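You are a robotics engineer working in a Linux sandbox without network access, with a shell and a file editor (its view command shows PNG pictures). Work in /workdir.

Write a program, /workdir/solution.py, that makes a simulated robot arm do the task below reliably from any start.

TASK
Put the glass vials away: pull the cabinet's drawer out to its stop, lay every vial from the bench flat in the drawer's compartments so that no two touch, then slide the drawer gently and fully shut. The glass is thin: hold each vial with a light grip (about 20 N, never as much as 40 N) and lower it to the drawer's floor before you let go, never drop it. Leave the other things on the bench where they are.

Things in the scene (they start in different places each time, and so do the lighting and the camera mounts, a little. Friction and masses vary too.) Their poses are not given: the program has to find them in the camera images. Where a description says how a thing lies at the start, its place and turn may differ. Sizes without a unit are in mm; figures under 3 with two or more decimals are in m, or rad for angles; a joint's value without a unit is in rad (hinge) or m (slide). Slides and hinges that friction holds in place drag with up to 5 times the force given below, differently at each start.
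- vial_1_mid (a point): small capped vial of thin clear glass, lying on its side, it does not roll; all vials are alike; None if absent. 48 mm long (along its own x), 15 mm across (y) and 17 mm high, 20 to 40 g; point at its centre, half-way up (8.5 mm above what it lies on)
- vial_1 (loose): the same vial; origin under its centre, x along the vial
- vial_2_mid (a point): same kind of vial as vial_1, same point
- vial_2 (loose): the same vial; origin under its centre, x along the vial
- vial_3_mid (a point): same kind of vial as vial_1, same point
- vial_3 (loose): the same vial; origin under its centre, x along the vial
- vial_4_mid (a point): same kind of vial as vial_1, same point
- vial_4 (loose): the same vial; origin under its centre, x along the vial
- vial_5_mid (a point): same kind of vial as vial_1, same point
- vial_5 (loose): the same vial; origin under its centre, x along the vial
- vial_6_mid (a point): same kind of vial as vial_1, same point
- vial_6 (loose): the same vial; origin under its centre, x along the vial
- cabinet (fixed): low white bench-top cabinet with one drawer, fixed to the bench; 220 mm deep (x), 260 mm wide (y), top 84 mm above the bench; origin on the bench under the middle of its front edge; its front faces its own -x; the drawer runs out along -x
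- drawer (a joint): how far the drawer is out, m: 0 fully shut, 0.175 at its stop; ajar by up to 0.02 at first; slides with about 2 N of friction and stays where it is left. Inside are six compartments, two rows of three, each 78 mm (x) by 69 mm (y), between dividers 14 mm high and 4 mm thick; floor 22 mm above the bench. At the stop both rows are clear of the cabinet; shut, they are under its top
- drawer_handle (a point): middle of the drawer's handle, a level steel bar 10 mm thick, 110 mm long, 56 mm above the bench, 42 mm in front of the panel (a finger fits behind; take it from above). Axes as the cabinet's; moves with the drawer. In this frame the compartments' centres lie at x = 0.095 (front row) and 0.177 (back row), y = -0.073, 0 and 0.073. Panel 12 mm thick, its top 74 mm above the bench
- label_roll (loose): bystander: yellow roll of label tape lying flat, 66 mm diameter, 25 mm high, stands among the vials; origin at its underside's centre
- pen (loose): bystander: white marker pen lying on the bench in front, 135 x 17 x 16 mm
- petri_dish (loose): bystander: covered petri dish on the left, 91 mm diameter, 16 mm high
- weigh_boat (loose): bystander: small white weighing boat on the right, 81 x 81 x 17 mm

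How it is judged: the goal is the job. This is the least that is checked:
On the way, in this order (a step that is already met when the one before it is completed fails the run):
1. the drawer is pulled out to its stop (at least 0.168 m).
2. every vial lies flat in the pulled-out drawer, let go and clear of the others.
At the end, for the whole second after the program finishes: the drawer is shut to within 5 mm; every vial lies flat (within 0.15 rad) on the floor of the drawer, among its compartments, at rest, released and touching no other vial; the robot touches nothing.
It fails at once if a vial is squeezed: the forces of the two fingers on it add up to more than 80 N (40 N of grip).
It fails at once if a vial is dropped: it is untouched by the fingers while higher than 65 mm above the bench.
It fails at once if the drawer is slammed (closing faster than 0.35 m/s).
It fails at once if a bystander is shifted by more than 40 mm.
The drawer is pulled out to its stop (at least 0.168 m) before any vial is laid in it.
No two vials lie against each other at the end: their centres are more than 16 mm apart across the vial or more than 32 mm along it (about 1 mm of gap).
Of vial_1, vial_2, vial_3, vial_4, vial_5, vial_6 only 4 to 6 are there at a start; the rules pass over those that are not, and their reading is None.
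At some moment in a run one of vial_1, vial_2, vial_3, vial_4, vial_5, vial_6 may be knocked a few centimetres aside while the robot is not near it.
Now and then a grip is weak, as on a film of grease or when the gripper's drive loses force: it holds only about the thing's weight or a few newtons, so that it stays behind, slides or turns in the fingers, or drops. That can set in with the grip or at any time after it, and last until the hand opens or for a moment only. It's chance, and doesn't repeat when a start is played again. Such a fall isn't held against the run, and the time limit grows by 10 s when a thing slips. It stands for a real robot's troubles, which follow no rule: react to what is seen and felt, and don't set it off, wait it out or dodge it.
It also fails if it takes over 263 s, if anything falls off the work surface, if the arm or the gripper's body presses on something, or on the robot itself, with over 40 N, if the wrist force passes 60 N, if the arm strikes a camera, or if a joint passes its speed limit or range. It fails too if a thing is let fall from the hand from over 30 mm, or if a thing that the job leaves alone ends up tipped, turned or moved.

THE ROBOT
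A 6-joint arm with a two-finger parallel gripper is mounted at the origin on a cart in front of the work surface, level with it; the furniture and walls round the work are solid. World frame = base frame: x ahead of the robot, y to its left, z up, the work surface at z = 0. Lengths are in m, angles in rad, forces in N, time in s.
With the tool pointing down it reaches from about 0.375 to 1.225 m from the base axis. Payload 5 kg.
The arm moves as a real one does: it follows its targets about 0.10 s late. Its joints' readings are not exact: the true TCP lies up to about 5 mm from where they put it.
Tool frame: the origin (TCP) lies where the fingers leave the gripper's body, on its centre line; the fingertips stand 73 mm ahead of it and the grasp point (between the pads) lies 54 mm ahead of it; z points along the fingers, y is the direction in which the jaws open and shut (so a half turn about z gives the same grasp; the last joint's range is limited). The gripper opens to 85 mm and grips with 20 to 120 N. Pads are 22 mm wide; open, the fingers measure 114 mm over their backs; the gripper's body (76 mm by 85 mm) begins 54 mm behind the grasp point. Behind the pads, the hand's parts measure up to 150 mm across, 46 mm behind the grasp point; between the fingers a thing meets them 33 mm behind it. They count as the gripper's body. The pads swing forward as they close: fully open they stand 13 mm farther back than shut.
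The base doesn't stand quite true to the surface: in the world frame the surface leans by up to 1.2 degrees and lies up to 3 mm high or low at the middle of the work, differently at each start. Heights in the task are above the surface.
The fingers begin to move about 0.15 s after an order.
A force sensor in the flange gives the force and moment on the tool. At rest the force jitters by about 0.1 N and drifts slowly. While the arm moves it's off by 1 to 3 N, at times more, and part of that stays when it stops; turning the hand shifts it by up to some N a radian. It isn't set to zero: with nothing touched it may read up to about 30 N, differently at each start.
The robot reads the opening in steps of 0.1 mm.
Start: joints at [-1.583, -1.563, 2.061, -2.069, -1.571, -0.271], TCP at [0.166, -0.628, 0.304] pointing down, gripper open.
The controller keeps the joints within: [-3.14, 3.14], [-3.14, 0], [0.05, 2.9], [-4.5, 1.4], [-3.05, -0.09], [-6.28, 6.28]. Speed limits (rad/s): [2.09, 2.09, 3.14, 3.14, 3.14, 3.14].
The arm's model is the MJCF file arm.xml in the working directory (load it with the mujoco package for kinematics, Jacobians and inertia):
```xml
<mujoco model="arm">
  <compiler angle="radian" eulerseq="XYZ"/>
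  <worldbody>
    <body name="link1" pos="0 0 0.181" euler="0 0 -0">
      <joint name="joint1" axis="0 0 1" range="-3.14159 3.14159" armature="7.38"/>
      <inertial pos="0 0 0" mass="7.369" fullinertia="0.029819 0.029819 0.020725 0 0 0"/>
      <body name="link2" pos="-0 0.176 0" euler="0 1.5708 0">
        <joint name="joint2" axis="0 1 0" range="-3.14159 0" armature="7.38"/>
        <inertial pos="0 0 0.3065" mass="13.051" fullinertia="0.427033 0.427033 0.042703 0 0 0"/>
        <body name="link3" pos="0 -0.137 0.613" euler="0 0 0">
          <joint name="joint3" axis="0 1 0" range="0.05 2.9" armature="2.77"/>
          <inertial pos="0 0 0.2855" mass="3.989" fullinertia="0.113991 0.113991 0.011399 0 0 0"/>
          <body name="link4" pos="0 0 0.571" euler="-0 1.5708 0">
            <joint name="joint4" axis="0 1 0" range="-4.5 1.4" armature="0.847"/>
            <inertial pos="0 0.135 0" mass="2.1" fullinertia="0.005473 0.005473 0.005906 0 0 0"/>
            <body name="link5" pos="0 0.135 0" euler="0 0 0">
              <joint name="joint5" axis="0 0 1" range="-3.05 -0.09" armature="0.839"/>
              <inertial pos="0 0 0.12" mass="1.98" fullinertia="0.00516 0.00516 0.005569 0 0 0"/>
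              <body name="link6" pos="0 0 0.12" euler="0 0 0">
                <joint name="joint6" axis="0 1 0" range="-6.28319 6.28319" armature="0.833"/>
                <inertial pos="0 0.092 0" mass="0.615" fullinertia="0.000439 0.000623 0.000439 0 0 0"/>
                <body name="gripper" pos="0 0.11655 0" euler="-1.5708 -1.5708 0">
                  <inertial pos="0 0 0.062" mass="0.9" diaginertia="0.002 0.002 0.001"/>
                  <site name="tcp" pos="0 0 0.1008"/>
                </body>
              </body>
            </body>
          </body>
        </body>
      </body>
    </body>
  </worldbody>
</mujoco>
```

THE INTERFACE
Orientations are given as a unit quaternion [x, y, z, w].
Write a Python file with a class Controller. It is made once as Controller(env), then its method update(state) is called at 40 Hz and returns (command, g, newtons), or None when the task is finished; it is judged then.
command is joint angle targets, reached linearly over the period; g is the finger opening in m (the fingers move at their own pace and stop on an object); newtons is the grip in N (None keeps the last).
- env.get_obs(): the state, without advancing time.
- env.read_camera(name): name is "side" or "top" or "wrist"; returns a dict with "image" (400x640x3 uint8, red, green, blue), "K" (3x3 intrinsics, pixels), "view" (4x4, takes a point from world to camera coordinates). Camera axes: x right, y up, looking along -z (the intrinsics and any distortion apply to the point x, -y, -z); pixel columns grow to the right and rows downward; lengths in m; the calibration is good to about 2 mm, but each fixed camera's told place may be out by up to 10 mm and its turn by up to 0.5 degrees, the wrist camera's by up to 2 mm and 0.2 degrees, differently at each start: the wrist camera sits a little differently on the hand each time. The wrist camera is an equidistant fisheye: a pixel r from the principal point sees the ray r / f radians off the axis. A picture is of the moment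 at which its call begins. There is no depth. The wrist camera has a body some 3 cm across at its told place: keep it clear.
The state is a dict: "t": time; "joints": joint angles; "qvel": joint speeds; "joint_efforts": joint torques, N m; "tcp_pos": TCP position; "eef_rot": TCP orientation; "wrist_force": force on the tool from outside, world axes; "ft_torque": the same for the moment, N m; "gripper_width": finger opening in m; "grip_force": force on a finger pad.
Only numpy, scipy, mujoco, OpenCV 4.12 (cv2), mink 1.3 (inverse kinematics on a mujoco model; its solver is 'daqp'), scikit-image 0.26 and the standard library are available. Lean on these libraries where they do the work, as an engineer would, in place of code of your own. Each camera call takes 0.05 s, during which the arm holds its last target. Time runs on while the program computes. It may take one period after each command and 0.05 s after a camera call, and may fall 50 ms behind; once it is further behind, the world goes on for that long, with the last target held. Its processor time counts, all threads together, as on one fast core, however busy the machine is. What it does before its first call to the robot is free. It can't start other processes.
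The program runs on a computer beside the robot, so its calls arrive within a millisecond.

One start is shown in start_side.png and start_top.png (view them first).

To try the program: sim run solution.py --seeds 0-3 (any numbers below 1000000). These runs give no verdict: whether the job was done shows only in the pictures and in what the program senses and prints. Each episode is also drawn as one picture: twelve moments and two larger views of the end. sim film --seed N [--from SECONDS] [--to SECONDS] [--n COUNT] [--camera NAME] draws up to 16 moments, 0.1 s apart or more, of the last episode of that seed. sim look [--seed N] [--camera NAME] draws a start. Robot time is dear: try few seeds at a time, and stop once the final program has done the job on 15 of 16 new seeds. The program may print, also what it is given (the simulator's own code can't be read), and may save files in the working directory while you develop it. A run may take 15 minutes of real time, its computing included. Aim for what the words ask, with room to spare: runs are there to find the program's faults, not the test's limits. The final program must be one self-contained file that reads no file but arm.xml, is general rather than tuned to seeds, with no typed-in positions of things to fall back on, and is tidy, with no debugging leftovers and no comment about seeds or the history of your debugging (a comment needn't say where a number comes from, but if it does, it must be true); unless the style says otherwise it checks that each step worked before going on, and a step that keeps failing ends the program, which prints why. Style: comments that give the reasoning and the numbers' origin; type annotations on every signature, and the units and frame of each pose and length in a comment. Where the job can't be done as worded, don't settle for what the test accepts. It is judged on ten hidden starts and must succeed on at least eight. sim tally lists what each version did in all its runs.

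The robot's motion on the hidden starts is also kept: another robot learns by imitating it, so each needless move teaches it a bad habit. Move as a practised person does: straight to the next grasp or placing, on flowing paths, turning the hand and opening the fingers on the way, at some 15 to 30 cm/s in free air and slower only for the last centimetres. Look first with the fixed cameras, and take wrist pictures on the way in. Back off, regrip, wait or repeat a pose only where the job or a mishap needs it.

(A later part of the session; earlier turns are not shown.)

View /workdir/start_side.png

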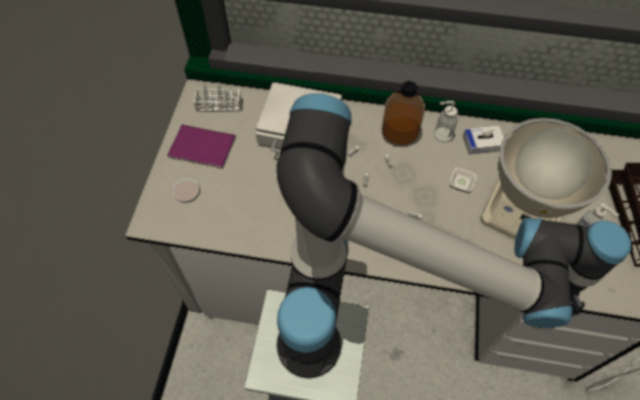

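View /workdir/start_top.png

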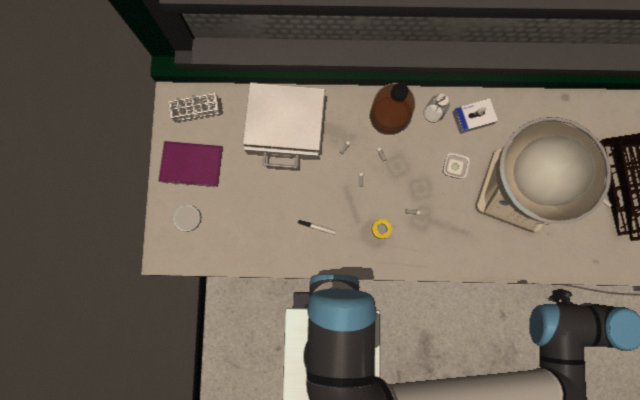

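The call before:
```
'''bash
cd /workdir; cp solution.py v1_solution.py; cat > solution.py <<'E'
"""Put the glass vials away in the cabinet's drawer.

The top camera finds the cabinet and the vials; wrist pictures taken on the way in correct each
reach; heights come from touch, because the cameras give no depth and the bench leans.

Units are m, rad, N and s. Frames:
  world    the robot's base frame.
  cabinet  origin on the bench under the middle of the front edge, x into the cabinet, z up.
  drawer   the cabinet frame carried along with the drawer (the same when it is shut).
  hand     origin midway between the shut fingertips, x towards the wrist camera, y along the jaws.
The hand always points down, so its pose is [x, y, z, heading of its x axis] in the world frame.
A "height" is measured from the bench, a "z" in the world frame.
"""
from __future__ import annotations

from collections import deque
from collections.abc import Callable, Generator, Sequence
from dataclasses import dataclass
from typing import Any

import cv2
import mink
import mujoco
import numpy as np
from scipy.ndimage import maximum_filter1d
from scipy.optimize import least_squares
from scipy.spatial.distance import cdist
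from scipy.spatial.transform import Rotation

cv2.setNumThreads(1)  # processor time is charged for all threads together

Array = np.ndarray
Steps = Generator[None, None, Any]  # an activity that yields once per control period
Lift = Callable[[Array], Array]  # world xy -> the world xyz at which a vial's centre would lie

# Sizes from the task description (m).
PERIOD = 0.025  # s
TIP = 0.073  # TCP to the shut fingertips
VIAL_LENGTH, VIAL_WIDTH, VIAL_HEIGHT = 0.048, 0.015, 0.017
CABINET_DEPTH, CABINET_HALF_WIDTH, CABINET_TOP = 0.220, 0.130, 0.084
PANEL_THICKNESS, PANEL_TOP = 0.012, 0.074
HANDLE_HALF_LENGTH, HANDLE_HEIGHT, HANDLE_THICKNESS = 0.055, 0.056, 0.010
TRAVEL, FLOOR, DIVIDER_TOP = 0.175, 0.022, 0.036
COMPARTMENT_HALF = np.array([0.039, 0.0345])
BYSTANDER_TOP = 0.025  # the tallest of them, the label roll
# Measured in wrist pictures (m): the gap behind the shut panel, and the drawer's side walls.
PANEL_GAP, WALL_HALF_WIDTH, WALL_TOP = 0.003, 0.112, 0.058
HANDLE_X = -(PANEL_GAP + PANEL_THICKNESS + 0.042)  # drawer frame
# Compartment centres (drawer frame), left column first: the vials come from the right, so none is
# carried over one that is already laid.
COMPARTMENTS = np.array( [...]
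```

View /workdir/pics/a.png

```text
100 [ 0.683   0.1405 -0.125   0.013 ] 5 0.74 0.014 contrast 0.11 clr 0.002 [([0.035, -0.194], 0.002, False)]
101 [0.601  0.2374 0.025  0.002 ] 5 0.85 0.013 contrast 0.09 clr 0.016 []
102 [0.681 0.168 0.    0.008] 6 0.6 0.013 contrast 0.03 clr 0.024 []
103 [0.6158 0.1855 0.1    0.011 ] 6 0.73 0.012 contrast 0.09 clr 0.006 []
104 [ 0.6642  0.1258 -0.075   0.004 ] 4 0.63 0.009 contrast 0.04 clr 0.03 []
105 [0.6465 0.167  0.05   0.002 ] 4 0.75 0.009 contrast 0.11 clr 0.012 []
106 [0.685 0.183 0.    0.015] 5 0.75 0.012 contrast 0.05 clr 0.013 []
107 [0.5955 0.1875 0.1    0.004 ] 4 0.67 0.01 contrast 0.13 clr 0.02 []
108 [ 0.7097  0.0541 -0.05    0.001 ] 6 0.59 0.015 contrast 0.06 clr 0.015 [([-0.059, -0.15], 0.015, False)]
109 [ 0.6252  0.1664 -0.05    0.007 ] 5 0.66 0.01 contrast 0.07 clr 0.003 []
110 [0.643 0.076 0.    0.002] 5 0.71 0.01 contrast 0.04 clr 0.011 [([-0.084, -0.092], 0.011, False)]
111 [0.6119 0.1339 0.1    0.013 ] 6 0.68 0.017 contrast 0.04 clr 0.001 []
112 [ 0.6592  0.1468 -0.1     0.    ] 5 0.75 0.011 contrast 0.07 clr 0.011 []
113 [0.6867 0.0894 0.025  0.004 ] 4 0.65 0.01 contrast 0.08 clr 0.015 []
114 [0.7022 0.0486 0.075  0.008 ] 5 0.74 0.017 contrast 0.14 clr 0.022 []
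115 [0.6613 0.2086 0.125  0.    ] 6 0.79 0.01 contrast 0.12 clr 0.014 []
116 [0.6767 0.1339 0.125  0.007 ] 4 0.74 0.01 contrast 0.11 clr 0.05 []
117 [ 0.6438  0.2186 -0.05    0.005 ] 5 0.67 0.009 contrast 0.05 clr 0.05 []
118 [ 0.6661  0.2255 -0.1     0.007 ] 6 0.8 0.015 contrast 0.11 clr 0.009 []
119 [ 0.6855  0.1162 -0.075   0.009 ] 6 0.76 0.013 contrast 0.06 clr 0.007 [([-0.073, -0.116], 0.007, False)]
120 [0.5967 0.0614 0.05   0.006 ] 4 0.63 0.01 contrast 0.11 clr -0.0 [([0.043, -0.19], -0.0, False)]
121 [0.6504 0.2694 0.05   0.009 ] 4 0.55 0.009 contrast 0.03 clr 0.02 []
122 [ 0.6755  0.192  -0.05    0.013 ] 4 0.65 0.009 contrast 0.07 clr 0.018 []
123 [ 0.693   0.1233 -0.1     0.    ] 5 0.63 0.012 contrast 0.04 clr 0.009 []
124 [0.6305 0.189  0.1    0.006 ] 6 0.79 0.016 contrast 0.06 clr 0.009 []
125 [ 0.6358  0.0838 -0.1     0.001 ] 6 0.75 0.02 contrast 0.14 clr 0.016 []
126 [0.6622 0.186  0.15   0.001 ] 4 0.64 0.01 contrast 0.1 clr 0.031 []
127 [0.7005 0.0573 0.125  0.003 ] 5 0.65 0.012 contrast 0.04 clr 0.01 []
128 [0.657 0.077 0.    0.   ] 5 0.67 0.014 contrast 0.04 clr 0.004 [([-0.148, -0.156], 0.05, False)]
129 [0.5743 0.0587 0.1    0.011 ] 3 0.82 0.007 contrast 0.07 clr 0.026 [([-0.162, -0.11], 0.05, False)]
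130 [0.666 0.171 0.    0.009] 4 0.6 0.01 contrast 0.07 clr 0.027 []
131 [ 0.7064  0.2265 -0.1     0.    ] 5 0.72 0.012 contrast 0.13 clr 0.019 []
132 [0.6239 0.143  0.075  0.013 ] 6 0.74 0.015 contrast 0.1 clr -0.007 [([0.094, -0.182], -0.002, True)]
133 [0.6551 0.1965 0.05   0.007 ] 5 0.78 0.012 contrast 0.12 clr 0.007 []
134 [0.68   0.1166 0.1    0.003 ] 6 0.74 0.016 contrast 0.1 clr 0.01 []
135 [0.6463 0.1754 0.125  0.    ] 4 0.69 0.013 contrast 0.05 clr 0.019 []
136 [ 0.6059  0.1597 -0.025   0.013 ] 6 0.84 0.015 contrast 0.1 clr 0.007 []
137 [0.6512 0.0942 0.05   0.005 ] 4 0.74 0.01 contrast 0.16 clr 0.011 []
138 [0.629  0.0886 0.125  0.014 ] 5 0.6 0.011 contrast 0.03 clr 0.009 []
139 [ 0.656   0.2063 -0.125   0.015 ] 4 0.7 0.009 contrast 0.07 clr 0.026 []
```

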